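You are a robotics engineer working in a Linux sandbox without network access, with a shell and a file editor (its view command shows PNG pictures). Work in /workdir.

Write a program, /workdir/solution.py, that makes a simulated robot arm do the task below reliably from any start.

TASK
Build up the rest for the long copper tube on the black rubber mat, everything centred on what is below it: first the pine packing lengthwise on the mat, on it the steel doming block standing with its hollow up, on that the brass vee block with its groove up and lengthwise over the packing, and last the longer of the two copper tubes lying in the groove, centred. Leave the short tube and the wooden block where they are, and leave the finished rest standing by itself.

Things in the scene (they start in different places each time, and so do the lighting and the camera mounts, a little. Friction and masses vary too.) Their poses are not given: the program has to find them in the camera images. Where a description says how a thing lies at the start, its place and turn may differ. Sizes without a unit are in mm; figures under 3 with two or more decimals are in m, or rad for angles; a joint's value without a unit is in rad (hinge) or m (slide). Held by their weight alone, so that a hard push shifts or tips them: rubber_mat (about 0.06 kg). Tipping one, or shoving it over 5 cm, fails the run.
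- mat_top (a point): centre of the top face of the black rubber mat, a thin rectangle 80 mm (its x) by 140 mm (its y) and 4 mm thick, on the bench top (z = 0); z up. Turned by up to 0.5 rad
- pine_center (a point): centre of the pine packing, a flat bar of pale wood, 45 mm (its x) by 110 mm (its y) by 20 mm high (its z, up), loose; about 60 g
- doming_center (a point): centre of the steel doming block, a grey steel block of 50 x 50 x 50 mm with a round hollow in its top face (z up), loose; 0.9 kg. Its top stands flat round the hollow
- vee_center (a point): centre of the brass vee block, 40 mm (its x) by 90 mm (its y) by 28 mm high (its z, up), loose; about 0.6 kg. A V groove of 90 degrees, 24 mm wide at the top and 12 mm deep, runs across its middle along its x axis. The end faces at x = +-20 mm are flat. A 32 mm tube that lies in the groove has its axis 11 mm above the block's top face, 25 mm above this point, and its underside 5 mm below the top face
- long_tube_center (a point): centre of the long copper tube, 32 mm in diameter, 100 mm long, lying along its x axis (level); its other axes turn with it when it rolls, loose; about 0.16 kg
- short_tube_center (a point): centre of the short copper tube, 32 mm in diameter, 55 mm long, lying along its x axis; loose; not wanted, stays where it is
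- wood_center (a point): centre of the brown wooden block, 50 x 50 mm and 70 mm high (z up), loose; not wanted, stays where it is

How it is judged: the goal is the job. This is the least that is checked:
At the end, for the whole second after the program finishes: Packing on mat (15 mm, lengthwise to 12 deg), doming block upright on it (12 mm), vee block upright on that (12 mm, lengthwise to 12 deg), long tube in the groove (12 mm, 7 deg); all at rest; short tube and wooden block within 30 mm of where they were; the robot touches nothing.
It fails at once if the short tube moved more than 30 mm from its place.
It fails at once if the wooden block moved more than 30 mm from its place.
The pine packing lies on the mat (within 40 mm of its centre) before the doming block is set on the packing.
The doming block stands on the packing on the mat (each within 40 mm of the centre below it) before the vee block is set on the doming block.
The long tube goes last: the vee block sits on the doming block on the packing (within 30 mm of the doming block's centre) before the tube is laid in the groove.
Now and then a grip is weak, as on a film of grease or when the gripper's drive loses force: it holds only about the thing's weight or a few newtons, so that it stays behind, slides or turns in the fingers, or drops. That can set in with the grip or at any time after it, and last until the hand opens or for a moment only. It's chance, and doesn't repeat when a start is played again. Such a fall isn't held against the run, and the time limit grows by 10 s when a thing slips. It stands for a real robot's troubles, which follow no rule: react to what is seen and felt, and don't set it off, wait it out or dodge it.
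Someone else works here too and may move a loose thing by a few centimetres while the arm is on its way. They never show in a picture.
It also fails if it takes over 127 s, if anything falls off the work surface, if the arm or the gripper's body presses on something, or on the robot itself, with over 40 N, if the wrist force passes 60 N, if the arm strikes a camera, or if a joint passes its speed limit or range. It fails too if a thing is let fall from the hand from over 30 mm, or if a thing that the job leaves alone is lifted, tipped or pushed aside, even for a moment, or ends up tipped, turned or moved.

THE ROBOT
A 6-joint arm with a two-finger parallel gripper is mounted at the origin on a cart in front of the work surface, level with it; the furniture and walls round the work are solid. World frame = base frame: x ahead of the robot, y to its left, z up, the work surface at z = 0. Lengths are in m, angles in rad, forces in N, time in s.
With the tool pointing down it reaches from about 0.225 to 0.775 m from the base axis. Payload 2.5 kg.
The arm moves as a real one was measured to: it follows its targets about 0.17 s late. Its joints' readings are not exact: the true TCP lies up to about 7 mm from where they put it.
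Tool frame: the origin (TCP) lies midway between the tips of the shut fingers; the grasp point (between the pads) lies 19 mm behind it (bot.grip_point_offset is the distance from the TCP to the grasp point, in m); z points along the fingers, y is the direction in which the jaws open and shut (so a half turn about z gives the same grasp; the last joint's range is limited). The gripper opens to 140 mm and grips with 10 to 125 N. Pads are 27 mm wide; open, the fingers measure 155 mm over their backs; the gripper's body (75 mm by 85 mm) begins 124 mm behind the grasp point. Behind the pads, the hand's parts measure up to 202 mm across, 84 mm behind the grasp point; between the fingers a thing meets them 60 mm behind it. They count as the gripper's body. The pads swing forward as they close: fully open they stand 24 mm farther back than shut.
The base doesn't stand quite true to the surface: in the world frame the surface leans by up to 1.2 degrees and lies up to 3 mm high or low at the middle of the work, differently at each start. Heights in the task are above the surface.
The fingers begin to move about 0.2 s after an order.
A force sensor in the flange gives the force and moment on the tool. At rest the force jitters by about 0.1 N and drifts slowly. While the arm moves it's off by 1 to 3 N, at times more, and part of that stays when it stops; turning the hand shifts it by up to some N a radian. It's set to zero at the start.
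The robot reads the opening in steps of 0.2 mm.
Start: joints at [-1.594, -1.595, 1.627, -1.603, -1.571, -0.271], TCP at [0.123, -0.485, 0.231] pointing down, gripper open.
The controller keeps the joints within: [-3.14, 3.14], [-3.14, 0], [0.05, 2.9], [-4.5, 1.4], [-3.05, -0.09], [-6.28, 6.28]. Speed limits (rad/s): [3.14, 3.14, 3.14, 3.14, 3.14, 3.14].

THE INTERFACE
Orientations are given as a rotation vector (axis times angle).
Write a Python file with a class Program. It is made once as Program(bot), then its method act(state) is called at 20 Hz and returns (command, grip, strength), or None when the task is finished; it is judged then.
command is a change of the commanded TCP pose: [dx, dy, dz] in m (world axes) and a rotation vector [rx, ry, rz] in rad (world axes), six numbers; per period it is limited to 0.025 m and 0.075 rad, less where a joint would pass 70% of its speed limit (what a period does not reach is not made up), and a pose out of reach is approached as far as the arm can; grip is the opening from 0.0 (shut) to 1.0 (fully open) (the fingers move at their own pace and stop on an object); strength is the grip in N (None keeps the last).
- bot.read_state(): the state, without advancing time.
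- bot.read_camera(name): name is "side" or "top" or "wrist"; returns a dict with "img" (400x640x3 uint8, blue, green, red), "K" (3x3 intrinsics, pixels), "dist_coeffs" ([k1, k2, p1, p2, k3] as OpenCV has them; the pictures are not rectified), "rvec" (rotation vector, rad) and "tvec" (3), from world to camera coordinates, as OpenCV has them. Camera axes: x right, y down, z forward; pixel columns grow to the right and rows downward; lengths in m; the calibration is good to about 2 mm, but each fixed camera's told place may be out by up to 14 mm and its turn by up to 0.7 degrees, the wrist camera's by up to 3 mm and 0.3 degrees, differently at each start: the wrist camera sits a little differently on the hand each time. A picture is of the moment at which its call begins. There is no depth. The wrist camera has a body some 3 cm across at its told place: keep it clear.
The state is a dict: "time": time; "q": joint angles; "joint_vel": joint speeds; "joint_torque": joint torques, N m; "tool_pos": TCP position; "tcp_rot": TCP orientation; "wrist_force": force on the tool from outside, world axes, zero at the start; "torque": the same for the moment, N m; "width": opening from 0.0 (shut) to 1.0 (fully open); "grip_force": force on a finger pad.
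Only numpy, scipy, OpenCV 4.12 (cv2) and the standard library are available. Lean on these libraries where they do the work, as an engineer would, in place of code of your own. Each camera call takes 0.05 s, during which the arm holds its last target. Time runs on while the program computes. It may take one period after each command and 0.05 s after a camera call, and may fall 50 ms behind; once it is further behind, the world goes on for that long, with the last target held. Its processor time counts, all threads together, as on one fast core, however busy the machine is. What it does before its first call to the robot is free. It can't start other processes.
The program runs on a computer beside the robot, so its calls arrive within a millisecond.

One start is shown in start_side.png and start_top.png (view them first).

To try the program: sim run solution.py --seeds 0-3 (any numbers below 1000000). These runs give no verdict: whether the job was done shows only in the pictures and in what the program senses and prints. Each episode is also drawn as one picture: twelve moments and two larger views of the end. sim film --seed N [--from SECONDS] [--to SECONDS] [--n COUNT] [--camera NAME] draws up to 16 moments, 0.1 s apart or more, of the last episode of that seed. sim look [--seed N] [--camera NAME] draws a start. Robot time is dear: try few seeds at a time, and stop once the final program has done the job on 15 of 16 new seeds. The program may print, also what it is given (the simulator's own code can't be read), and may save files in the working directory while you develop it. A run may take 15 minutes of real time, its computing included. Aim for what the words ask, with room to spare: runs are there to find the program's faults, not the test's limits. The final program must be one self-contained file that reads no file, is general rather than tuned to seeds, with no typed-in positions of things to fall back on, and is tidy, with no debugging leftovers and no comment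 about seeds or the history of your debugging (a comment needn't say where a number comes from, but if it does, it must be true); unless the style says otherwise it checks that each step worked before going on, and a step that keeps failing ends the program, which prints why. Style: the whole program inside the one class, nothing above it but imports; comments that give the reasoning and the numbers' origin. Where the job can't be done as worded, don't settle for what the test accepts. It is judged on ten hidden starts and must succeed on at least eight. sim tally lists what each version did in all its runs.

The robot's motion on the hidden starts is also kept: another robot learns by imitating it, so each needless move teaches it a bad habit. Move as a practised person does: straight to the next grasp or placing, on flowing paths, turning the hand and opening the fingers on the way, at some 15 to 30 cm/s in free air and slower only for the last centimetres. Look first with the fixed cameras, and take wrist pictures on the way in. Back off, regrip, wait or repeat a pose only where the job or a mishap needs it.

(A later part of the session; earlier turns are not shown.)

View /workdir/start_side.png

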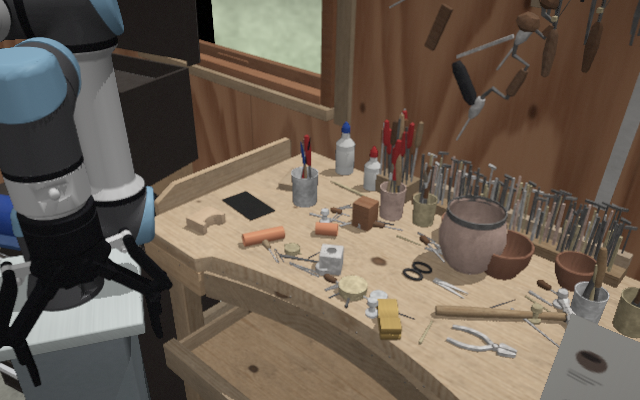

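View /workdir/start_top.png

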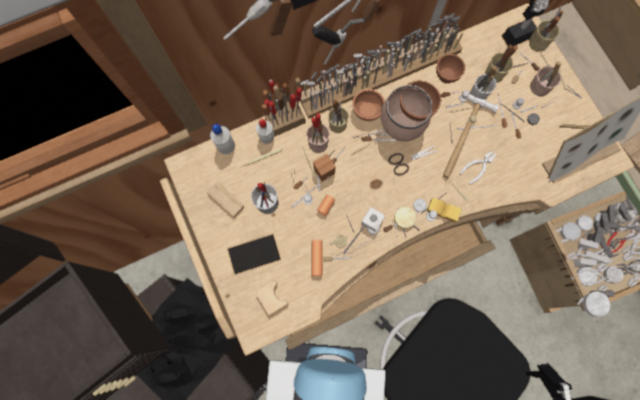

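```bash
cd /workdir; cat > dev/part_head.py <<'E'
from types import SimpleNamespace

import cv2
import numpy as np
from scipy.optimize import least_squares
from scipy.spatial.transform import Rotation


class Program:
    """Stacks packing, doming block, vee block and long tube on the mat."""

    # Length, width and height from the task. The jaws always close across the width.
    SIZE = {
        "mat": (0.140, 0.080, 0.004),
        "packing": (0.110, 0.045, 0.020),
        "doming block": (0.050, 0.050, 0.050),
        "vee block": (0.090, 0.040, 0.028),
        "long tube": (0.100, 0.032, 0.032),
        "short tube": (0.055, 0.032, 0.032),
        "wooden block": (0.050, 0.050, 0.070),
    }
    HOLLOW_RADIUS = 0.0125
    FULL_OPENING = 0.140
E
cat > dev/part_see.py <<'E'

    # ------------------------------------------------------------------ geometry

    @staticmethod
    def ramp(value, zero, one):
        """Soft threshold: 0 at `zero`, 1 at `one`."""
        return np.clip((value - zero) / (one - zero), 0, 1)

    @staticmethod
    def wrap(angle, period):
        return (angle + period / 2) % period - period / 2

    @staticmethod
    def to_world(pose, points):
        """Points of a body whose pose is (x, y, z, yaw) or (x, y, z, yaw, pitch)."""
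        pitch = pose[4] if len(pose) > 4 else 0.0
        turn = cv2.Rodrigues(np.array([0, 0, pose[3]]))[0] @ cv2.Rodrigues(np.array([0, pitch, 0.0]))[0]
        return np.asarray(points) @ turn.T + pose[:3]

    def corners(self, name):
        """Points round a thing's centre whose convex hull is its shape."""
        length, width, height = self.SIZE[name]
        if "tube" in name:
            section = [(np.cos(a), np.sin(a)) for a in np.arange(20) * np.pi / 10]
        else:
            section = [(1, 1), (-1, 1), (-1, -1), (1, -1)]
        return np.array([(x * length, y * width, z * height) for x in (1, -1) for y, z in section]) / 2

    def pad_retreat(self, opening):
        """The pads swing back 24 mm on an arc; the power is fitted to wrist pictures."""
        return 0.024 * (max(opening, 0) / self.FULL_OPENING) ** 2.5

    # ------------------------------------------------------------------- pictures

    def picture(self, camera):
        state = self.bot.read_state()
        raw = self.bot.read_camera(camera)
        turn = Rotation.from_rotvec(np.ravel(raw["rvec"])).as_matrix()
        view = SimpleNamespace(
            camera=camera, img=raw["img"], K=np.array(raw["K"]), k1=np.ravel(raw["dist_coeffs"])[0],
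            turn=turn, place=-turn.T @ np.ravel(raw["tvec"]), hand=self.hand_pose(state),
            free=np.ones(raw["img"].shape[:2], np.float32))
        # The bench is most of what is warm-coloured; its brighter part is the colour reference.
        sample = self.colour(view.img[::6, ::6]).reshape(-1, 3)
        wood = sample[(abs(sample[:, 1] - 0.14) < 0.09) & (abs(sample[:, 2] - 0.25) < 0.13)]
        wood = wood if len(wood) else sample
        view.bench = np.median(wood[wood[:, 0] >= np.percentile(wood[:, 0], 60)], axis=0)
        if camera == "wrist":
            view.place = view.place + self.to_world([0, 0, 0, view.hand[3]], self.mount_error)
            self.hide_fingers(view, state["width"] * self.FULL_OPENING)
        return view

    @staticmethod
    def hand_pose(state):
        """The TCP as (x, y, z, yaw); the yaw is the heading of the side that bears the camera."""
        x_axis = Rotation.from_rotvec(state["tcp_rot"]).as_matrix()[:, 0]
        return np.r_[state["tool_pos"], np.arctan2(x_axis[1], x_axis[0])]

    @staticmethod
    def project(view, points):
        """Pixels of world points. Of the distortion terms these lenses have only k1."""
        p = (points - view.place) @ view.turn.T
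        n = p[..., :2] / np.maximum(p[..., 2:], 0.01)
        n = n * (1 + view.k1 * np.minimum((n ** 2).sum(-1, keepdims=True), 3))
        return n * np.diag(view.K)[:2] + view.K[:2, 2]

    @staticmethod
    def colour(pixels):
        """Log brightness, redness and yellowness. A shadow changes only the first."""
        mix = np.float32([[1 / 3, 1 / 3, 1 / 3], [0, -1, 1], [-1, 1, 0]])
        return np.log(pixels.astype(np.float32) + 8) @ mix.T

    def sample(self, view, pixels):
        """Colour relative to the bench at these pixels, and whether each is in plain sight."""
        pixels = pixels.astype(np.float32)
        img = cv2.remap(view.img, pixels, None, cv2.INTER_LINEAR, borderMode=cv2.BORDER_REPLICATE)
        return self.colour(img) - view.bench, cv2.remap(view.free, pixels, None, cv2.INTER_NEAREST)

    def hide_fingers(self, view, opening):
        """Masks the hand. Its outline, in pixels from each fingertip, is read off wrist pictures."""
        for side in (1, -1):
            tip = [0.012, -side * opening / 2, self.pad_retreat(opening)]
            u, v = self.project(view, self.to_world(view.hand, tip))
            middle = self.project(view, view.hand[:3])[0]
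            gap = abs(u - middle)
            outline = [(gap - 2, v - 3), (gap + 14, v - 3), (gap + 48, v + 30), (gap + 125, v + 40),
                       (310, 400), (0, 400), (0, 362), (min(gap, 55) - 4, 362), (gap - 4, v + 42)]
            cv2.fillPoly(view.free, [np.int32([(middle + side * a, b) for a, b in outline])], 0)

    def hide(self, view, name, pose):
        """Masks a thing that stands between the camera and what is looked for."""
        hull = cv2.convexHull(np.int32(self.project(view, self.to_world(pose, self.corners(name)))))
        cv2.fillPoly(view.free, [hull], 0)
        cv2.polylines(view.free, [hull], True, 0, 7)

    def calibrate_wrist(self):
        """Finds the camera's true place on the hand from where the open fingertips show."""
        view = self.picture("wrist")
        grey = self.colour(view.img)[..., 0]
        # A point on each pad's inner edge, 8 mm behind the front corner, and that corner.
        model = self.to_world(view.hand, [[x, y, 0.024] for y in (0.07, -0.07) for x in (0.0038, 0.0118)])
        seen = []
        for inward, (edge, corner) in zip((1, -1), np.int32(self.project(view, model)).reshape(2, 2, 2)):
            across = inward * np.diff(grey[edge[1] - 4:edge[1] + 5, edge[0] - 9:edge[0] + 10].mean(0))
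            u = edge[0] - 8.5 + self.peak(across[None])[0]
            column = round(u) - 6 * inward
            down = -np.diff(grey[corner[1] - 9:corner[1] + 10, column - 2:column + 3].mean(1))
            seen += [u, corner[1] - 8.5 + self.peak(down[None])[0]]

        def misfit(shift):
            pixels = self.project(view, model - self.to_world([0, 0, 0, view.hand[3]], shift))
            # The weak pull to zero reflects the stated 3 mm bound against half a pixel of noise.
            return np.r_[pixels[range(4), [0, 1, 0, 1]] - seen, shift * 250]

        shift = least_squares(misfit, np.zeros(3), x_scale=0.001).x
        if np.abs(shift).max() < 0.006:
            self.mount_error = shift

    @staticmethod
    def peak(rows):
        """Sub-sample place of each row's maximum."""
        best = rows[:, 1:-1].argmax(1) + 1
        left, top, right = (rows[np.arange(len(rows)), best + k] for k in (-1, 0, 1))
        return best + np.clip((right - left) / (2 * (2 * top - left - right) + 1e-9), -0.5, 0.5)

    def likeness(self, name, colour, view):
        """0 to 1: how like a thing's material each colour is. Limits are read off pictures."""
        light, red, yellow = np.moveaxis(colour, -1, 0)
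        ramp = self.ramp
        if name == "mat":
            # Glare lightens the mat for the top camera; the hand's shadow darkens the bench for the wrist's.
            return ramp(light, -0.5, -0.7) if view.camera == "top" else ramp(light, -0.75, -1.0)
        if name == "packing":
            return ramp(abs(red), 0.13, 0.08) * ramp(abs(yellow), 0.16, 0.1) * ramp(light, -1.3, -1.0)
        if name == "doming block":
            return ramp(yellow, -0.07, -0.13) * ramp(light, -1.6, -1.3)
        if name == "vee block":
            return ramp(yellow, 0.15, 0.3) * ramp(red, 0.2, 0.12)
        return ramp(red, 0.08, 0.17) * ramp(yellow, -0.06, 0.0) * ramp(yellow, 0.45, 0.35)

    def plan_view(self, view, centre, reach, step):
        """The picture laid flat on the level of `centre`; columns run along x, rows along y."""
        axes = [c + np.arange(-r, r, step) for c, r in zip(centre[:2], np.broadcast_to(reach, 2))]
        x, y = np.meshgrid(*axes)
        colour, free = self.sample(view, self.project(view, np.dstack([x, y, np.full_like(x, centre[2])])))
        return colour, free, np.array([x[0, 0], y[0, 0]])

    def search(self, view, name, centre, reach, yaws, step):
        """Best (score, pose) of a thing within `reach` of `centre`, by a sliding rectangle."""
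        length, width, height = self.SIZE[name]
        # Flat-faced things are known by their top face, the others by their silhouette.
        level = centre[2] + (height / 2 if name in ("packing", "doming block") else 0)
        colour, free, origin = self.plan_view(view, [*centre[:2], level], np.add(reach, length / 2 + 0.015), step)
        rows, columns = free.shape
        within = np.zeros_like(free)
        rim = round((length / 2 + 0.015) / step)
        within[rim:-rim, rim:-rim] = 1
        layers = np.dstack([self.likeness(name, colour, view) * free, colour[..., 0], free, within])
        side = int(0.9 * np.hypot(rows, columns))

        def mean(layer, a, b):
            return cv2.blur(layer, (int(a / step / 2) * 2 + 1, int(b / step / 2) * 2 + 1))

        def ring(layer, inner, outer):
            a, b = np.prod(inner), np.prod(outer)
            return (b * mean(layer, *outer) - a * mean(layer, *inner)) / (b - a)

        best = (0.0, None)
        for yaw in yaws:
            warp = cv2.getRotationMatrix2D((columns / 2, rows / 2), np.degrees(yaw), 1)
            warp[:, 2] += ((side - columns) / 2, (side - rows) / 2)
            like, light, seen, allowed = cv2.split(cv2.warpAffine(layers, warp, (side, side)))
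            # What is hidden counts as half a match.
            inside = mean(like + (1 - seen) / 2, length - 0.004, width - 0.004)
            if name == "packing":
                # Pine has the bench's colour: ask for all four edges round a smooth face.
                along, across = (abs(cv2.Sobel(light, -1, k, 1 - k, scale=5)) for k in (1, 0))
                seen = cv2.erode(seen, np.ones((3, 3)))
                ends = mean(np.clip(along - across, 0, 1) * seen + 0.3 * (1 - seen), 0, width - 0.008)
                sides = mean(np.clip(across - along, 0, 1) * seen + 0.3 * (1 - seen), length - 0.008, 0)
                ends, sides = cv2.dilate(ends, np.ones((1, 3))), cv2.dilate(sides, np.ones((3, 1)))
                dx, dy = round(length / 2 / step), round(width / 2 / step)
                edges = np.roll(ends, dx, 1) * np.roll(ends, -dx, 1) * np.roll(sides, dy, 0) * np.roll(sides, -dy, 0)
                rough = mean(np.minimum(along, 1) * seen, length - 0.016, width - 0.016)
                score = np.sqrt(np.sqrt(np.maximum(edges, 0))) * inside ** 2 * (1 - rough)
            else:
                spill = ring(like, (length + 0.004, width + 0.004), (length + 0.024, width + 0.024))
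                score = inside - spill
                if name == "doming block":
                    # Other grey things lie about; the hollow, darker than the face all round it, tells.
                    face, shift = mean(light, 0.008, 0.008), round(0.018 / step)
                    rims = np.sort([np.roll(face, k, axis) for k in (shift, -shift) for axis in (0, 1)], axis=0)
                    hollow = self.ramp(rims[1] - mean(light, 0.014, 0.014), 0, 0.25)
                    score = (inside - spill / 2) * (0.5 + 0.5 * hollow)
            _, value, _, pixel = cv2.minMaxLoc(score * allowed)
            if value > best[0]:
                place = origin + step * (cv2.invertAffineTransform(warp) @ [*pixel, 1])
                best = (value, np.r_[place, centre[2], yaw])
        return best

    def edge_pieces(self, view, name, pose):
        """Visible edges in pieces of about 12 mm: ends (body frame), edge number, on the silhouette?"""
        points = self.corners(name)
        pixels = self.project(view, self.to_world(pose, points))
        hull = cv2.convexHull(np.float32(pixels), returnPoints=False).ravel()
        edges = [(points[i], points[j], True) for i, j in zip(hull, np.roll(hull, -1))]
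        if "tube" not in name:
            # A top edge inside the silhouette is used if it shows apart from the bottom edge under it.
            for i, j, below in ((0, 1, 3), (1, 5, 2), (5, 4, 6), (4, 0, 7)):
                a, b = pixels[j] - pixels[i], pixels[below] - pixels[i]
                apart = abs(a[0] * b[1] - a[1] * b[0]) / np.linalg.norm(a)
                if apart > 4 and not any(np.array_equal(p + q, points[i] + points[j]) for p, q, _ in edges):
                    edges.append((points[i], points[j], False))
        if name == "doming block":
            rim = [np.array([np.cos(a) * self.HOLLOW_RADIUS, np.sin(a) * self.HOLLOW_RADIUS, points[0, 2]])
                   for a in np.arange(13) * np.pi / 6]
            edges += [(p, q, False) for p, q in zip(rim, rim[1:])]
        pieces = []
        for number, (p, q, outer) in enumerate(edges):
            cuts = np.linspace(p, q, max(1, round(np.linalg.norm(q - p) / 0.012)) + 1)
            pieces += [(a, b, number, outer) for a, b in zip(cuts, cuts[1:])
                       if not (name == "vee block" and abs(a[0] + b[0]) < 0.03 and a[2] > 0)]
        return [np.array(column) for column in zip(*pieces)]

    def fit(self, view, name, guess, spread):
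        """Fits a thing's edges to a wrist picture, starting from `guess`, which is good to `spread`.

        Returns the pose, its information matrix, the share of the edges that is in sight
        and the share of those that is matched; None if too little is in sight.
        """
        pose = np.array(guess, float)
        for span in (7, 4, 2.5):
            start, end, number, outer = self.edge_pieces(view, name, pose)
            a, b = (self.project(view, self.to_world(pose, p)) for p in (start, end))
            normal = (b - a)[:, ::-1] * [1, -1] / (np.linalg.norm(b - a, axis=1, keepdims=True) + 1e-9)
            offsets = np.arange(-span - 1, span + 1.1, 0.5)
            along = a[:, None] + np.linspace(0.15, 0.85, 5)[:, None] * (b - a)[:, None]
            grid = along[:, :, None] + offsets[:, None] * normal[:, None, None]
            colour, free = self.sample(view, grid.reshape(-1, len(offsets), 2))
            colour = colour.reshape(*grid.shape[:3], 3).mean(1)
            free = free.reshape(grid.shape[:3]).min(1)
            free = free[:, 4:] * free[:, :-4]
            change = colour[:, 4:] - colour[:, :-4]
            offsets = offsets[2:-2]
            # Any step in brightness may be an edge; a step out of the thing's own colour counts for more.
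            strength = np.sqrt(np.tanh(abs(change[..., 0]) / 0.5))
            material = {"mat": (0.7, 0, 0), "doming block": (0, 0, 6), "vee block": (0, 0, -3),
                        "long tube": (0, -6, 0), "packing": (0, 0, 0)}[name]
            strength += 2 * outer[:, None] * np.tanh(np.maximum(change @ material, 0))
            strength *= free
            whole_edge = np.array([strength[number == k].mean(0) for k in number])
            index = self.peak((strength + whole_edge) * np.exp(-0.25 * (offsets / span) ** 2))
            visible = free[:, abs(offsets) <= 1.5].min(1) > 0
            good = visible & (strength[np.arange(len(index)), np.int32(np.round(index))] > 0.25)
            if good.sum() < 6:
                return None
            found = ((a + b) / 2 + (offsets[0] + index / 2)[:, None] * normal)[good]
            middle, normal = ((start + end) / 2)[good], normal[good]

            def misfit(p):
                gap = ((self.project(view, self.to_world(p, middle)) - found) * normal).sum(1)
                return np.r_[gap, 0.5 * (p - guess) / spread]

            result = least_squares(misfit, pose, loss="cauchy", f_scale=span / 4, x_scale=spread, max_nfev=6)
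            pose = result.x
        matched = abs(result.fun[:-len(pose)]) < 1.2
        return SimpleNamespace(pose=pose, information=result.jac.T @ result.jac,
                               in_sight=visible.mean(), matched=matched.sum() / visible.sum())
E
cat > dev/tfit.py <<'E'
import pickle,time,sys,numpy as np,cv2
cv2.setNumThreads(1); np.set_printoptions(suppress=True,linewidth=200)
exec(open('dev/part_head.py').read()+open('dev/part_see.py').read())
class Bot:
    def read_state(s): return s.st
    def read_camera(s,n): return s.c[n]
def mk():
    p=Program(); p.bot=Bot(); p.mount_error=np.zeros(3); return p
NM=dict(mat='mat',pine='packing',dome='doming block',vee='vee block',tube='long tube')
def draw(p,v,n,pose,size=200,sc=1.5):
    s,e,_,o=p.edge_pieces(v,n,pose); c=p.project(v,pose[:3])
    im=v.img.copy(); im[v.free==0]=im[v.free==0]//2+np.uint8([80,0,0])
    M=np.array([[sc,0,size*sc/2-c[0]*sc],[0,sc,size*sc/2-c[1]*sc]]); im=cv2.warpAffine(im,M,(int(size*sc),)*2)
    for m in p.project(v,p.to_world(pose,(s+e)/2)): cv2.circle(im,tuple(np.int32(np.round(M@[*m,1])).tolist()),1,(0,255,0),-1)
    return im
if __name__=='__main__':
  E=[]
  for s in range(16):
    d=pickle.load(open(f'data/s{s}.pkl','rb')); p=mk(); p.bot.st=d['state']; p.bot.c=d; p.calibrate_wrist(); E.append(p.mount_error*1e3)
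  print(np.round(E,1).T,np.mean(E,0))
  ims=[]
  for s in (3,4,9,14):
    top,o,log,sl=pickle.load(open(f'data/fly{s}.pkl','rb')); p=mk(); p.mount_error=E[s]/1e3
    for k,n in NM.items():
        g=np.array([o[k][1],o[k][2],p.SIZE[n][2]/2,o[k][3]]); print(s,n,g.round(3))
        for _,st,c in [l for l in log if l[0]==k][-8:]:
            p.bot.st=st; p.bot.c={'wrist':c}; t=time.time(); v=p.picture('wrist')
            sc,q=p.search(v,n,g,.06,g[3]+np.arange(-3,4)*.12,.002); t1=time.time()
            r=p.fit(v,n,q,np.array([.01,.01,.01,.2])) if q is not None else None
            if r: print('   ',v.hand.round(2),f'{sc:.2f}',((q-g)*1e3).round(0),((r.pose-g)*1e3).round(1),f'{r.in_sight:.2f} {r.matched:.2f}',(np.sqrt(np.diag(np.linalg.inv(r.information)))*1e3).round(1),int((t1-t)*1e3),int((time.time()-t1)*1e3))
            else: print('    none',sc)
        ims.append(draw(p,v,n,r.pose,180,2))
  cv2.imwrite('pics/c.png',np.vstack([np.hstack(ims[i:i+5]) for i in range(0,20,5)]))
E
OMP_NUM_THREADS=1 python3 dev/tfit.py
```

View /workdir/pics/c.png

```text
[[ 0.9  0.6  1.5 -0.5 -1.3 -2.5 -0.4 -0.3  0.3 -0.7  1.1  1.7 -1.2 -0.7  0.6 -0.6]
 [-0.4 -3.1 -0.4 -1.1 -1.2 -0.3 -0.4 -1.6 -1.7  0.3 -3.1  0.3 -1.4  0.6 -0.4 -3.9]
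 [-1.6 -1.3 -0.5 -1.7  1.8  1.2 -3.  -1.3 -1.4 -1.1  0.8 -0.2 -2.  -2.1 -1.3 -2.1]] [-0.09335005 -1.10620988 -0.98358214]
3 mat [0.47  0.151 0.002 1.702]
    [ 0.49  0.14  0.22 -1.31] 0.97 [ 6. 15.  0.  0.] [  5.8  15.7  -6.8 -42.1] 1.00 1.00 [0.3 0.6 2.  6.7] 7 7
    [ 0.47  0.15  0.22 -1.41] 0.97 [ 6. 15.  0.  0.] [  6.4  15.5  -5.8 -41. ] 1.00 1.00 [0.3 0.6 2.  6.6] 6 7
    [ 0.47  0.15  0.22 -1.44] 0.97 [ 6. 15.  0.  0.] [  6.3  15.5  -5.8 -41.2] 1.00 1.00 [0.3 0.5 1.9 6.6] 6 7
    [ 0.47  0.15  0.19 -1.44] 0.97 [ 6. 15.  0.  0.] [  6.2  15.4  -5.1 -41.5] 1.00 1.00 [0.3 0.5 1.7 6.1] 5 7
    [ 0.47  0.15  0.13 -1.44] 0.97 [ 6. 15.  0.  0.] [  5.9  15.4  -4.5 -40.7] 1.00 1.00 [0.2 0.5 1.4 5.4] 5 7
    [ 0.47  0.15  0.08 -1.44] 0.97 [ 6. 15.  0.  0.] [  5.7  15.5  -3.8 -41.3] 1.00 1.00 [0.2 0.4 1.  4.8] 6 7
    [ 0.47  0.15  0.05 -1.44] 0.97 [ 6. 15.  0.  0.] [  5.5  15.5  -3.2 -42.4] 1.00 1.00 [0.2 0.4 0.9 4.4] 5 7
    [ 0.47  0.15  0.04 -1.44] 0.97 [ 6. 15.  0.  0.] [  5.6  15.5  -3.1 -40.5] 1.00 1.00 [0.2 0.3 0.8 4.2] 5 7
3 packing [0.57  0.337 0.01  2.487]
    [ 0.57  0.33  0.22 -0.7 ] 0.51 [-7. 39.  0.  0.] [-7.2 38.2  0.9 42.9] 1.00 1.00 [ 0.7  0.8  3.9 11.9] 6 6
    [ 0.57  0.34  0.22 -0.66] 0.51 [-7. 39.  0.  0.] [-7.2 38.   1.3 45.1] 1.00 1.00 [ 0.8  0.8  4.  12.1] 5 6
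    [ 0.57  0.34  0.19 -0.65] 0.51 [-7. 39.  0.  0.] [-7.5 38.7 -0.3 35. ] 1.00 0.97 [ 0.6  0.9  3.6 13.1] 5 7
    [ 0.57  0.34  0.14 -0.65] 0.52 [-5. 41.  0.  0.] [-7.8 38.2  0.6 45. ] 1.00 1.00 [ 0.7  0.8  2.8 14. ] 5 6
    [ 0.57  0.34  0.09 -0.65] 0.48 [-8. 37.  0.  0.] [-8.5 38.1 -0.3 44. ] 0.83 1.00 [0.6 0.5 1.9 9.5] 5 7
    [ 0.57  0.34  0.07 -0.65] 0.44 [  -6.  -38.    0. -360.] [  -5.9  -34.4   -4.2 -351.2] 0.97 0.48 [ 1.   0.5  2.6 10.2] 5 5
    [ 0.57  0.34  0.06 -0.65] 0.41 [  -6.  -38.    0. -360.] [  -1.6  -37.1    1.3 -347.3] 0.97 0.34 [ 0.8  0.5  2.2 12.9] 5 6
    [ 0.57  0.34  0.06 -0.65] 0.43 [  -6.  -38.    0. -360.] [  -6.9  -35.3  -11.4 -357.1] 0.97 0.52 [ 1.   0.6  2.8 12. ] 5 6
3 doming block [ 0.452 -0.039  0.025  0.   ]
    [ 0.46 -0.04  0.22  0.06] 0.94 [ 7. 11.  0.  0.] [  0.3  10.4 -14.  -40.1] 1.00 1.00 [ 1.   0.4  4.5 25.5] 8 7
    [ 0.45 -0.04  0.22  0.  ] 0.94 [ 7. 11.  0.  0.] [  0.6  10.6 -13.5 -41. ] 1.00 1.00 [ 0.9  0.4  4.4 26.2] 8 7
    [ 0.45 -0.04  0.19  0.  ] 0.94 [ 7. 11.  0.  0.] [  0.6  10.6 -12.9 -41.1] 1.00 1.00 [ 0.8  0.4  3.9 24.8] 8 7
    [ 0.45 -0.04  0.16  0.  ] 0.94 [ 7. 11.  0.  0.] [  0.3  10.7 -13.2 -44.9] 1.00 0.97 [ 0.8  0.4  3.4 23.8] 8 8
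    [ 0.45 -0.04  0.12  0.  ] 0.93 [   6.   10.    0. -120.] [  0.7  10.8 -10.7 -48. ] 1.00 0.95 [ 0.8  0.4  2.9 24.1] 8 8
    [ 0.45 -0.04  0.09  0.  ] 0.92 [ 7. 11.  0.  0.] [  0.5  10.7 -10.6 -44.4] 1.00 0.93 [ 0.7  0.3  2.5 22.5] 9 8
    [ 0.45 -0.04  0.09 -0.  ] 0.92 [ 9. 11.  0.  0.] [  0.5  10.7 -10.6 -41.5] 1.00 0.93 [ 0.7  0.3  2.5 24.2] 9 9
    [ 0.45 -0.04  0.09  0.  ] 0.92 [ 9. 11.  0.  0.] [  0.6  10.6 -10.4 -34.7] 1.00 0.97 [ 0.7  0.4  2.5 25.8] 9 8
3 vee block [0.658 0.034 0.014 0.131]
    [0.64 0.03 0.22 0.12] 0.82 [ 4. 13.  0.  0.] [ 5.8 13.  -0.9 30.9] 1.00 1.00 [ 0.6  0.4  3.7 11.8] 4 6
    [0.66 0.03 0.22 0.13] 0.81 [ 4. 13.  0.  0.] [ 5.  12.9 -3.  29.7] 1.00 1.00 [ 0.8  0.4  4.  11.8] 4 6
    [0.66 0.03 0.19 0.13] 0.81 [ 4. 13.  0.  0.] [ 5.  12.9 -2.5 31.1] 1.00 1.00 [ 0.9  0.4  3.6 11. ] 4 6
    [0.66 0.03 0.15 0.13] 0.81 [ 4. 13.  0.  0.] [ 4.8 12.8 -2.3 30.7] 1.00 1.00 [ 0.9  0.3  3.1 10.3] 4 7
    [0.66 0.03 0.1  0.13] 0.81 [ 2. 12.  0.  0.] [ 4.9 12.9 -1.1 31.2] 1.00 1.00 [0.9 0.3 2.5 9.3] 4 7
    [0.66 0.03 0.07 0.13] 0.81 [ 2. 12.  0.  0.] [ 5.  12.9 -0.7 30.5] 1.00 1.00 [0.8 0.3 2.  8.4] 4 8
    [0.66 0.03 0.07 0.13] 0.79 [ 2. 12.  0.  0.] [ 5.2 13.  -0.3 32.2] 1.00 0.86 [0.7 0.3 1.9 8. ] 4 7
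    [0.66 0.03 0.07 0.13] 0.80 [ 2. 12.  0.  0.] [ 4.9 13.  -1.  29.4] 1.00 0.86 [0.8 0.3 1.9 8. ] 4 8
3 long tube [ 0.556 -0.09   0.016  0.654]
    [ 0.54 -0.1   0.22  0.58] 0.93 [1. 7. 0. 0.] [ 2.2  8.6  0.2 45.5] 1.00 1.00 [ 0.5  0.4  2.8 11.7] 5 8
    [ 0.55 -0.09  0.22  0.64] 0.94 [1. 7. 0. 0.] [ 2.   8.4 -0.6 46.9] 1.00 1.00 [ 0.5  0.4  2.8 11.2] 5 8
    [ 0.56 -0.09  0.22  0.65] 0.94 [1. 7. 0. 0.] [ 2.   8.3 -0.6 47.6] 1.00 1.00 [ 0.5  0.5  2.8 11. ] 4 7
    [ 0.56 -0.09  0.19  0.65] 0.94 [1. 7. 0. 0.] [ 1.9  8.3 -1.1 48.4] 1.00 1.00 [ 0.4  0.4  2.5 10.2] 5 8
    [ 0.56 -0.09  0.14  0.65] 0.93 [1. 7. 0. 0.] [ 2.   8.4 -0.9 50. ] 1.00 1.00 [0.4 0.4 1.9 8.6] 4 7
    [ 0.56 -0.09  0.09  0.65] 0.91 [1. 7. 0. 0.] [ 1.9  8.4 -1.2 49.9] 1.00 1.00 [0.4 0.3 1.5 7.8] 4 7
    [ 0.56 -0.09  0.07  0.65] 0.90 [1. 7. 0. 0.] [ 1.9  8.4 -1.4 50.6] 1.00 1.00 [0.3 0.3 1.4 6.9] 4 7
    [ 0.56 -0.09  0.06  0.65] 0.91 [1. 7. 0. 0.] [ 1.9  8.5 -1.1 55.2] 1.00 1.00 [0.3 0.3 1.2 6.5] 4 7
4 mat [0.453 0.152 0.002 1.178]
    [0.46 0.15 0.22 1.15] 0.98 [14. -8.  0.  0.] [ 13.5  -5.4   3.3 -16.3] 1.00 0.97 [0.3 0.5 1.9 6.5] 7 8
    [0.45 0.15 0.22 1.18] 0.98 [14. -6.  0.  0.] [ 13.6  -5.3   3.4 -16.9] 1.00 1.00 [0.3 0.5 1.9 6.4] 6 7
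    [0.45 0.15 0.19 1.18] 0.98 [14. -6.  0.  0.] [ 13.5  -5.3   3.6 -15.7] 1.00 1.00 [0.3 0.5 1.6 6. ] 6 7
    [0.45 0.15 0.13 1.18] 0.98 [14. -8.  0.  0.] [ 13.4  -5.1   4.1 -18.2] 1.00 1.00 [0.2 0.4 1.3 5.3] 6 7
    [0.45 0.15 0.08 1.18] 0.98 [14. -8.  0.  0.] [ 13.3  -4.9   4.8 -15.6] 1.00 1.00 [0.2 0.3 0.9 4.6] 6 8
    [0.45 0.15 0.05 1.18] 0.98 [14. -8.  0.  0.] [ 13.2  -4.8   5.2 -16.7] 1.00 0.97 [0.2 0.3 0.8 4.2] 6 8
    [0.45 0.15 0.04 1.18] 0.98 [14. -8.  0.  0.] [ 13.3  -4.8   5.3 -16.6] 1.00 1.00 [0.2 0.3 0.8 4.2] 6 7
    [0.45 0.15 0.04 1.18] 0.98 [14. -8.  0.  0.] [ 13.3  -4.8   5.2 -17.2] 1.00 1.00 [0.2 0.3 0.8 4.2] 6 7
4 packing [ 0.594 -0.204  0.01   0.916]
    [ 0.58 -0.21  0.22  0.84] 0.50 [ 20. -12.   0.   0.] [ 21.3 -10.9   9.2  -4. ] 1.00 0.97 [ 0.4  0.6  3.3 10. ] 6 7
    [ 0.59 -0.21  0.22  0.9 ] 0.54 [ 23. -11.   0.   0.] [ 21.5 -11.1   9.1  -4.2] 1.00 1.00 [ 0.4  0.7  3.6 11.4] 6 6
    [ 0.59 -0.2   0.22  0.92] 0.55 [ 23. -11.   0.   0.] [ 21.4 -11.2   8.6  -2.3] 1.00 1.00 [ 0.4  0.7  3.3 11.2] 6 7
    [ 0.59 -0.2   0.19  0.92] 0.55 [ 23. -11.   0.   0.] [ 21.4 -11.1   8.4  -2. ] 1.00 1.00 [0.4 0.6 2.7 9.4] 6 7
    [ 0.59 -0.2   0.14  0.92] 0.53 [ 23. -11.   0.   0.] [ 21.4 -11.3   6.8  -0.3] 1.00 1.00 [0.3 0.6 2.3 9. ] 6 7
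    [ 0.59 -0.2   0.09  0.92] 0.50 [ 20. -12.   0.   0.] [ 21.3 -11.3   6.8  -2. ] 1.00 1.00 [0.3 0.5 1.9 7. ] 6 7
    [ 0.59 -0.2   0.07  0.92] 0.47 [ 18. -10.   0.   0.] [ 21.2 -11.7   1.4  -5. ] 0.87 0.85 [ 0.3  0.6  5.3 10.6] 6 6
    [ 0.59 -0.2   0.06  0.92] 0.45 [ 18. -10.   0.   0.] [ 21.1 -11.4   5.4   7.1] 0.83 1.00 [0.3 0.4 1.3 8.1] 6 8
4 doming block [0.652 0.008 0.025 0.262]
    [0.64 0.01 0.22 0.31] 0.96 [ 19.  -2.   0. 120.] [18.2 -2.4 -5.8 78.1] 1.00 1.00 [ 0.5  0.4  3.9 22.2] 9 8
    [0.65 0.01 0.22 0.26] 0.96 [ 21.  -1.   0. 120.] [17.9 -2.3 -6.1 78.1] 1.00 1.00 [ 0.6  0.4  3.9 22.8] 9 8
    [0.65 0.01 0.19 0.26] 0.96 [ 21.  -1.   0. 120.] [18.  -2.2 -5.  80.1] 1.00 1.00 [ 0.5  0.4  3.3 18.9] 9 8
    [0.65 0.01 0.16 0.26] 0.96 [ 21.  -1.   0. 120.] [17.9 -2.1 -4.1 78.6] 1.00 1.00 [ 0.5  0.4  2.8 18.1] 9 9
    [0.65 0.01 0.12 0.26] 0.95 [ 21.  -1.   0. 120.] [17.8 -2.1 -3.3 78.7] 1.00 1.00 [ 0.5  0.4  2.3 17. ] 9 8
    [0.65 0.01 0.1  0.26] 0.95 [ 21.  -1.   0. 120.] [17.8 -2.  -2.1 90.3] 1.00 1.00 [ 0.4  0.3  2.1 16.1] 9 9
    [0.65 0.01 0.09 0.26] 0.95 [ 21.  -1.   0. 120.] [17.8 -2.  -2.2 84.6] 1.00 1.00 [ 0.4  0.3  1.9 15.4] 9 8
    [0.65 0.01 0.09 0.26] 0.95 [ 21.  -1.   0. 120.] [17.8 -2.  -1.8 88.8] 1.00 1.00 [ 0.4  0.3  1.9 15.2] 9 9
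4 vee block [ 0.509 -0.038  0.014  1.047]
    [ 0.52 -0.05  0.22  1.04] 0.89 [ 18. -10.   0. 120.] [17.1 -8.3  2.6 76.7] 1.00 1.00 [ 0.4  0.8  4.  12. ] 4 7
    [ 0.51 -0.04  0.22  1.05] 0.89 [ 18. -10.   0. 120.] [17.3 -8.2  2.3 79.2] 1.00 1.00 [ 0.4  0.8  3.8 11.8] 4 7
    [ 0.51 -0.04  0.19  1.05] 0.87 [ 18. -10.   0. 120.] [17.2 -8.   4.  78.7] 1.00 1.00 [ 0.4  0.8  3.4 10.6] 4 7
    [ 0.51 -0.04  0.15  1.05] 0.86 [ 18. -10.   0. 120.] [17.3 -8.1  3.2 76.8] 1.00 1.00 [0.3 0.8 2.8 9.9] 4 6
    [ 0.51 -0.04  0.1   1.05] 0.89 [ 17. -12.   0. 120.] [17.3 -7.9  4.  78. ] 1.00 1.00 [0.3 0.7 2.2 8.6] 4 7
    [ 0.51 -0.04  0.07  1.05] 0.90 [ 16. -13.   0. 120.] [17.  -9.2 -0.5 78.1] 1.00 0.78 [ 0.9  2.3  5.  11.6] 4 6
    [ 0.51 -0.04  0.07  1.05] 0.89 [ 16. -13.   0. 120.] [17.4 -7.5  4.8 73.6] 0.96 1.00 [0.3 0.5 1.7 8.1] 4 7
    [ 0.51 -0.04  0.07  1.05] 0.90 [ 16. -13.   0. 120.] [17.5 -7.6  3.7 73.1] 1.00 1.00 [0.3 0.5 1.6 7.9] 4 6
4 long tube [0.479 0.323 0.016 2.749]
    [ 0.48  0.31  0.22 -0.26] 0.89 [8. 2. 0. 0.] [ 9.8  0.1  4.9 -0.3] 1.00 1.00 [ 0.5  0.4  2.6 10.4] 4 7
    [ 0.48  0.32  0.22 -0.37] 0.84 [8. 2. 0. 0.] [10.   0.5  5.  -1.2] 1.00 1.00 [ 0.5  0.3  2.6 10.3] 4 7
    [ 0.48  0.32  0.22 -0.39] 0.84 [8. 2. 0. 0.] [10.   0.5  4.3 -2.3] 1.00 1.00 [ 0.5  0.3  2.5 10.5] 4 7
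    [ 0.48  0.32  0.19 -0.39] 0.87 [8. 2. 0. 0.] [ 9.9  0.5  5.2 -1. ] 1.00 1.00 [0.5 0.3 2.1 9.7] 4 7
    [ 0.48  0.32  0.14 -0.39] 0.89 [8. 2. 0. 0.] [ 9.8  0.4  5.1 -1.2] 1.00 1.00 [0.4 0.3 1.7 8.5] 4 7
    [ 0.48  0.32  0.09 -0.39] 0.92 [6. 1. 0. 0.] [ 9.5  0.5  5.1 -0.5] 1.00 1.00 [0.4 0.2 1.3 7.1] 4 7
    [ 0.48  0.32  0.07 -0.39] 0.93 [6. 1. 0. 0.] [ 9.4  0.4  5.2 -0.2] 1.00 1.00 [0.3 0.2 1.1 6.5] 4 7
    [ 0.48  0.32  0.06 -0.39] 0.93 [6. 1. 0. 0.] [ 9.5  0.4  5.5 -0.4] 1.00 1.00 [0.3 0.2 1.  6.4] 4 7
9 mat [0.405 0.234 0.002 1.833]
    [ 0.51  0.17  0.22 -0.75] 0.78 [-13.  -4.   0.   0.] [-15.2  -1.8  -6.5  10.8] 1.00 1.00 [0.9 0.6 2.  7. ] 8 7
    [ 0.45  0.2   0.22 -1.04] 0.72 [-13.  -4.   0.   0.] [-13.   -2.4  -4.   13.5] 1.00 1.00 [0.6 0.5 1.9 6.6] 6 7
    [ 0.42  0.23  0.22 -1.23] 0.59 [-11.  -3.   0.   0.] [-11.6  -3.1  -1.5  13.1] 1.00 1.00 [0.4 0.5 1.9 6.3] 6 7
    [ 0.41  0.23  0.22 -1.28] 0.60 [-11.  -3.   0.   0.] [-11.1  -3.2  -1.   15.6] 1.00 1.00 [0.3 0.5 1.9 6.4] 6 7
    [ 0.41  0.23  0.21 -1.31] 0.59 [-11.  -3.   0.   0.] [-11.   -3.3  -0.9  15.9] 1.00 1.00 [0.3 0.4 1.8 6.3] 6 7
    [ 0.41  0.23  0.17 -1.31] 0.64 [-11.  -3.   0.   0.] [-11.1  -3.1  -1.3  15.9] 1.00 1.00 [0.3 0.4 1.4 5.7] 6 8
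    [ 0.41  0.23  0.1  -1.31] 0.80 [-12.  -1.   0.   0.] [-11.3  -2.8  -0.7  16.9] 1.00 1.00 [0.2 0.3 1.  4.8] 6 8
    [ 0.41  0.23  0.05 -1.31] 0.86 [-12.  -1.   0.   0.] [-11.5  -2.5   0.3  16.8] 1.00 1.00 [0.2 0.3 0.8 4.1] 6 8
9 packing [ 0.625 -0.074  0.01   1.309]
    [ 0.55 -0.13  0.22  0.93] 0.64 [-3. -8.  0.  0.] [-5.4 -7.9  6.3 -5.5] 1.00 0.97 [ 0.5  0.5  3.6 11.7] 6 8
    [ 0.59 -0.1   0.22  1.13] 0.59 [ -4. -10.   0.   0.] [ -4.9  -7.7   6.7 -13.4] 1.00 1.00 [ 0.4  0.6  3.3 10.4] 6 8
    [ 0.62 -0.08  0.22  1.26] 0.59 [ -6. -10.   0.   0.] [ -4.9  -8.1   3.8 -15. ] 1.00 0.97 [ 0.4  0.8  3.3 10.9] 6 8
    [ 0.62 -0.08  0.22  1.3 ] 0.50 [-5. -6.  0.  0.] [ -4.7  -8.8   1.7 -11.2] 1.00 1.00 [ 0.4  0.8  3.4 10.5] 6 7
    [ 0.62 -0.07  0.21  1.31] 0.50 [ -4. -12.   0.   0.] [ -5.3 -11.4  -3.3 -15.7] 1.00 1.00 [0.4 0.8 3.1 9.5] 6 8
    [ 0.63 -0.07  0.17  1.31] 0.51 [-25. -19.   0.   0.] [-24.9 -19.2   3.    6.2] 1.00 0.83 [ 0.5  0.9  3.1 11.5] 6 8
    [ 0.63 -0.07  0.11  1.31] 0.49 [-24. -17.   0.   0.] [-25.5 -19.5   1.6   4.8] 1.00 0.93 [0.4 0.8 2.2 8.7] 6 6
    [ 0.62 -0.07  0.07  1.31] 0.44 [-21. -22.   0.   0.] [-25.2 -20.1   0.7 -14.7] 1.00 0.97 [0.3 0.5 1.4 7.5] 6 7
9 doming block [0.685 0.057 0.025 0.262]
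    [ 0.52  0.04  0.22 -0.48] 0.93 [-8. -3.  0.  0.] [ -3.   -1.6  -6.7 -14.8] 1.00 1.00 [ 0.8  0.5  3.7 17.1] 9 8
    [ 0.57  0.05  0.22 -0.26] 0.95 [-5. -2.  0.  0.] [ -3.2  -1.5 -12.4 -43.1] 1.00 1.00 [ 0.4  0.4  4.  21.8] 9 8
    [0.64 0.05 0.22 0.04] 0.93 [-5. -2.  0.  0.] [ -6.7  -3.6 -12.2 -35.6] 1.00 0.92 [ 0.5  0.4  4.4 25.6] 9 8
    [0.68 0.06 0.22 0.22] 0.92 [-4. -4.  0.  0.] [ -8.   -4.5 -11.7 -49.6] 1.00 1.00 [ 0.8  0.4  4.  21.4] 9 9
    [0.69 0.06 0.21 0.26] 0.91 [-5. -2.  0.  0.] [ -8.5  -4.6 -11.2 -42.1] 1.00 1.00 [ 0.8  0.5  4.  20.2] 9 8
    [0.69 0.06 0.18 0.26] 0.91 [-5. -2.  0.  0.] [ -8.8  -4.5 -10.8 -43.9] 1.00 1.00 [ 0.8  0.4  3.3 18.3] 9 8
    [0.69 0.06 0.13 0.26] 0.91 [-5. -2.  0.  0.] [ -9.   -4.4  -8.9 -45.4] 1.00 0.93 [ 0.7  0.4  2.5 16.2] 9 8
    [0.69 0.06 0.1  0.26] 0.91 [-7. -3.  0.  0.] [ -9.1  -4.2  -6.5 -43.9] 1.00 0.95 [ 0.6  0.3  1.9 14.5] 9 8
9 vee block [0.614 0.357 0.014 0.785]
    [0.56 0.32 0.22 0.2 ] 0.98 [-11.   0.   0.   0.] [-9.4  0.4 -1.1 20.5] 1.00 1.00 [ 0.5  0.5  4.  10.9] 4 7
    [0.58 0.34 0.22 0.47] 0.98 [-11.   0.   0.   0.] [-9.7 -0.7 -2.  21.4] 1.00 1.00 [ 0.7  0.6  4.3 12. ] 4 6
    [0.6  0.35 0.22 0.66] 0.97 [-11.  -3.   0.   0.] [-9.9 -1.2 -3.4 18.7] 1.00 1.00 [ 0.6  0.6  3.8 11.4] 4 6
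    [0.61 0.36 0.22 0.77] 0.97 [-11.  -3.   0.   0.] [-9.9 -1.4 -2.7 16.3] 1.00 1.00 [ 0.8  0.7  4.1 12.2] 4 6
    [0.61 0.36 0.21 0.78] 0.96 [-11.  -3.   0.   0.] [-10.   -1.4  -3.   18.8] 1.00 1.00 [ 0.8  0.8  4.1 11.7] 4 6
    [0.61 0.36 0.17 0.79] 0.96 [-11.  -3.   0.   0.] [-10.4  -1.4  -2.9  14.6] 1.00 1.00 [ 0.7  0.7  3.4 10.4] 4 6
    [0.61 0.36 0.12 0.79] 0.95 [-11.  -3.   0.   0.] [-10.9  -1.6  -3.5  16.5] 1.00 1.00 [0.6 0.6 2.5 9.3] 4 6
    [0.61 0.36 0.08 0.79] 0.95 [-13.  -4.   0.   0.] [-11.   -1.3  -2.   11.8] 1.00 1.00 [0.4 0.4 1.8 7.7] 4 6
9 long tube [0.505 0.04  0.016 2.618]
    [0.54 0.   0.22 0.05] 0.92 [-12.  -6.   0.   0.] [-12.4  -5.1  -0.9  -5.4] 0.69 1.00 [ 1.5  0.5  6.7 12.9] 4 7
    [ 0.52  0.02  0.22 -0.23] 0.95 [-13.  -5.   0.   0.] [-12.   -4.8   0.8  -3.7] 1.00 1.00 [ 0.8  0.4  2.7 10.4] 4 7
    [ 0.51  0.03  0.22 -0.42] 0.96 [-12.  -3.   0.   0.] [-11.7  -4.7   1.2  -5.1] 1.00 1.00 [ 0.7  0.4  2.6 10.5] 5 7
    [ 0.51  0.04  0.22 -0.51] 0.96 [-12.  -3.   0.   0.] [-11.3  -4.7   2.   -3.2] 1.00 1.00 [ 0.6  0.4  2.7 10.3] 5 8
    [ 0.51  0.04  0.21 -0.52] 0.96 [-12.  -3.   0.   0.] [-11.5  -4.7   1.1  -1.2] 1.00 1.00 [ 0.6  0.4  2.6 10.1] 5 8
    [ 0.51  0.04  0.17 -0.52] 0.95 [-12.  -3.   0.   0.] [-11.7  -4.4   0.9  -3.4] 1.00 1.00 [0.6 0.3 2.1 9.1] 5 8
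    [ 0.51  0.04  0.11 -0.52] 0.95 [-14.  -2.   0.   0.] [-12.   -4.1   1.   -2.1] 1.00 1.00 [0.5 0.3 1.5 7.6] 5 8
    [ 0.51  0.04  0.07 -0.52] 0.93 [-14.  -2.   0.   0.] [-12.4  -3.9   1.3  -1.2] 1.00 1.00 [0.4 0.2 1.1 6.4] 5 8
14 mat [0.458 0.215 0.002 1.963]
    [ 0.48  0.1   0.22 -1.41] 0.83 [  8. -14.   0.   0.] [  7.  -10.3  -7.  -25.5] 1.00 1.00 [0.4 0.9 2.2 7. ] 7 8
    [ 0.46  0.18  0.22 -1.25] 0.92 [  8. -12.   0.   0.] [  7.3 -11.3  -5.2 -24.9] 1.00 1.00 [0.3 0.5 1.9 6.6] 6 8
    [ 0.46  0.2   0.22 -1.21] 0.92 [  8. -12.   0.   0.] [  7.4 -11.5  -4.2 -26.3] 1.00 1.00 [0.3 0.5 1.9 6.6] 6 9
    [ 0.46  0.21  0.21 -1.18] 0.93 [  8. -12.   0.   0.] [  7.3 -11.6  -3.7 -26.1] 1.00 1.00 [0.3 0.4 1.8 6.2] 6 10
    [ 0.46  0.21  0.17 -1.18] 0.95 [  8. -12.   0.   0.] [  7.  -11.5  -3.5 -26.9] 1.00 1.00 [0.3 0.4 1.4 5.5] 7 8
    [ 0.46  0.21  0.1  -1.18] 0.96 [  8. -12.   0.   0.] [  6.6 -11.4  -3.  -27. ] 1.00 1.00 [0.2 0.3 1.  4.7] 6 8
    [ 0.46  0.21  0.05 -1.18] 0.97 [  7. -11.   0.   0.] [  6.3 -11.3  -2.5 -27.3] 1.00 1.00 [0.2 0.3 0.8 4.1] 6 7
    [ 0.46  0.21  0.05 -1.18] 0.98 [  7. -11.   0.   0.] [  6.3 -11.3  -2.4 -27.1] 1.00 1.00 [0.2 0.3 0.7 4.1] 6 8
14 packing [0.571 0.404 0.01  0.785]
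    [0.56 0.38 0.22 0.59] 0.49 [ 10. -12.   0. 120.] [  8.8 -11.4   1.9  86.8] 1.00 0.97 [ 0.5  0.6  3.3 11.7] 6 8
    [0.57 0.4  0.22 0.74] 0.41 [  9. -13.   0. 120.] [  8.4 -11.    2.5  67.4] 1.00 0.97 [ 0.6  0.7  4.  14.5] 6 8
    [0.57 0.4  0.22 0.77] 0.40 [ 10. -14.   0. 120.] [  8.5 -11.5   0.5  75.5] 1.00 0.97 [ 0.5  0.8  3.9 12.3] 7 9
    [0.57 0.4  0.21 0.78] 0.40 [ 10. -14.   0. 120.] [  8.3 -11.1   2.1  58.2] 1.00 1.00 [ 0.6  0.7  3.8 15.7] 6 8
    [0.57 0.4  0.17 0.79] 0.45 [ 10. -12.   0. 120.] [  8.1 -12.   -2.   75.5] 1.00 1.00 [ 0.4  0.7  3.  10.7] 6 8
    [0.57 0.4  0.11 0.79] 0.49 [  9. -13.   0. 120.] [  7.6 -11.8  -1.2  64.3] 1.00 0.97 [ 0.4  0.6  2.4 10.7] 6 8
    [0.57 0.4  0.07 0.79] 0.45 [ 10. -12.   0. 120.] [  7.4 -11.8  -0.6  58.4] 1.00 0.97 [0.3 0.5 2.1 9.6] 6 7
    [0.57 0.4  0.06 0.79] 0.44 [ 10. -12.   0. 120.] [  7.4 -11.9  -0.8  59.5] 1.00 0.97 [0.4 0.5 2.1 9.6] 6 8
14 doming block [ 0.625 -0.289  0.025  0.524]
    [ 0.45 -0.36  0.22 -0.1 ] 0.95 [  3. -23.   0.   0.] [  6.  -19.3  -5.9  -6.5] 0.95 1.00 [ 0.8  0.5  3.8 20.1] 9 8
    [ 0.53 -0.33  0.22  0.18] 0.98 [  4. -22.   0.   0.] [  4.  -21.1  -1.  -28.7] 1.00 1.00 [ 0.4  0.3  4.3 20.8] 9 8
    [ 0.59 -0.3   0.22  0.39] 0.97 [  4. -22.   0.   0.] [  3.1 -22.2  -3.3 -29.9] 1.00 0.97 [ 0.5  0.6  4.  19.8] 9 9
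    [ 0.62 -0.29  0.22  0.5 ] 0.94 [   5.  -20.    0. -120.] [  2.3 -23.4  -5.5 -36.7] 1.00 1.00 [ 0.6  0.8  3.9 19.9] 9 9
    [ 0.63 -0.29  0.21  0.52] 0.94 [   5.  -20.    0. -120.] [  2.1 -23.6  -6.1 -40. ] 1.00 1.00 [ 0.7  0.8  3.9 19.8] 9 9
    [ 0.63 -0.29  0.18  0.52] 0.93 [   5.  -20.    0. -120.] [  2.1 -23.7  -5.1 -39.5] 1.00 0.97 [ 0.6  0.8  3.3 18.6] 10 9
    [ 0.63 -0.29  0.13  0.52] 0.84 [  6. -21.   0.   0.] [  2.1 -23.3  -2.2 -30.6] 1.00 1.00 [ 0.5  0.6  2.4 15.7] 10 8
    [ 0.63 -0.29  0.1   0.52] 0.79 [   5.  -20.    0. -120.] [  2.  -23.5  -2.4 -38.4] 1.00 1.00 [ 0.5  0.6  2.2 15.3] 10 10
14 vee block [ 0.561 -0.014  0.014  1.44 ]
    [ 0.59 -0.14  0.22  1.01] 0.96 [  4. -15.   0.   0.] [  5.5 -16.6  -1.3 -51.7] 1.00 1.00 [ 0.6  0.5  3.3 12.4] 5 8
    [ 0.57 -0.06  0.22  1.28] 0.70 [  6. -17.   0.   0.] [  6.5 -17.3  -0.5 -61.9] 1.00 1.00 [ 0.4  0.7  3.9 12.9] 5 8
    [ 0.56 -0.02  0.22  1.41] 0.64 [   8.  -18.    0. -120.] [  7.1 -17.4   0.2 -62.7] 1.00 1.00 [ 0.4  0.9  3.8 11.5] 4 7
    [ 0.56 -0.01  0.21  1.44] 0.63 [   8.  -18.    0. -120.] [  7.3 -17.7  -1.7 -54.3] 1.00 1.00 [ 0.3  1.   3.7 10.9] 4 7
    [ 0.56 -0.01  0.17  1.44] 0.67 [   8.  -18.    0. -120.] [  7.3 -17.3   0.8 -58.8] 1.00 1.00 [ 0.3  1.   3.2 10. ] 4 7
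    [ 0.56 -0.01  0.12  1.44] 0.71 [   7.  -20.    0. -120.] [  7.3 -17.1   0.9 -59.2] 1.00 1.00 [0.3 0.7 2.2 8.6] 5 7
    [ 0.56 -0.01  0.08  1.44] 0.74 [  7. -21.   0.   0.] [  7.2 -17.4  -0.1 -66.7] 1.00 1.00 [0.3 0.7 2.1 9.1] 5 6
    [ 0.56 -0.01  0.07  1.44] 0.76 [  7. -21.   0.   0.] [  7.2 -17.2   0.4 -67. ] 1.00 1.00 [0.3 0.7 2.  8.9] 4 7
14 long tube [0.49  0.024 0.016 1.571]
    [ 0.5   0.02  0.22 -1.28] 0.91 [  7. -11.   0.   0.] [  6.6 -13.2  -1.1  39.4] 1.00 1.00 [ 0.4  0.6  2.8 10.7] 5 8
    [ 0.49  0.02  0.22 -1.44] 0.91 [  7. -11.   0.   0.] [  7.  -13.2  -1.   39.9] 1.00 1.00 [ 0.3  0.7  3.  10.9] 5 8
    [ 0.49  0.02  0.22 -1.54] 0.88 [  7. -11.   0.   0.] [  7.3 -13.2  -1.6  44.6] 1.00 1.00 [ 0.3  0.7  3.  11.7] 5 8
    [ 0.49  0.02  0.22 -1.56] 0.90 [  7. -11.   0.   0.] [  7.3 -13.2  -1.3  42.7] 1.00 1.00 [ 0.4  0.6  2.9 11.6] 5 8
    [ 0.49  0.02  0.21 -1.57] 0.90 [  7. -11.   0.   0.] [  7.2 -13.3  -1.2  41.3] 1.00 1.00 [ 0.3  0.6  2.7 10.8] 5 8
    [ 0.49  0.02  0.17 -1.57] 0.91 [  7. -11.   0.   0.] [  7.  -12.9  -1.4  40.4] 1.00 1.00 [0.3 0.6 2.4 9.7] 5 8
    [ 0.49  0.02  0.11 -1.57] 0.90 [ 7. -9.  0.  0.] [  6.6 -12.9  -0.3  44.1] 1.00 0.94 [0.2 0.5 1.6 7.6] 5 8
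    [ 0.49  0.02  0.07 -1.57] 0.86 [ 7. -9.  0.  0.] [  6.5 -12.7   0.   45.7] 1.00 0.94 [0.2 0.5 1.3 6.7] 5 9
```

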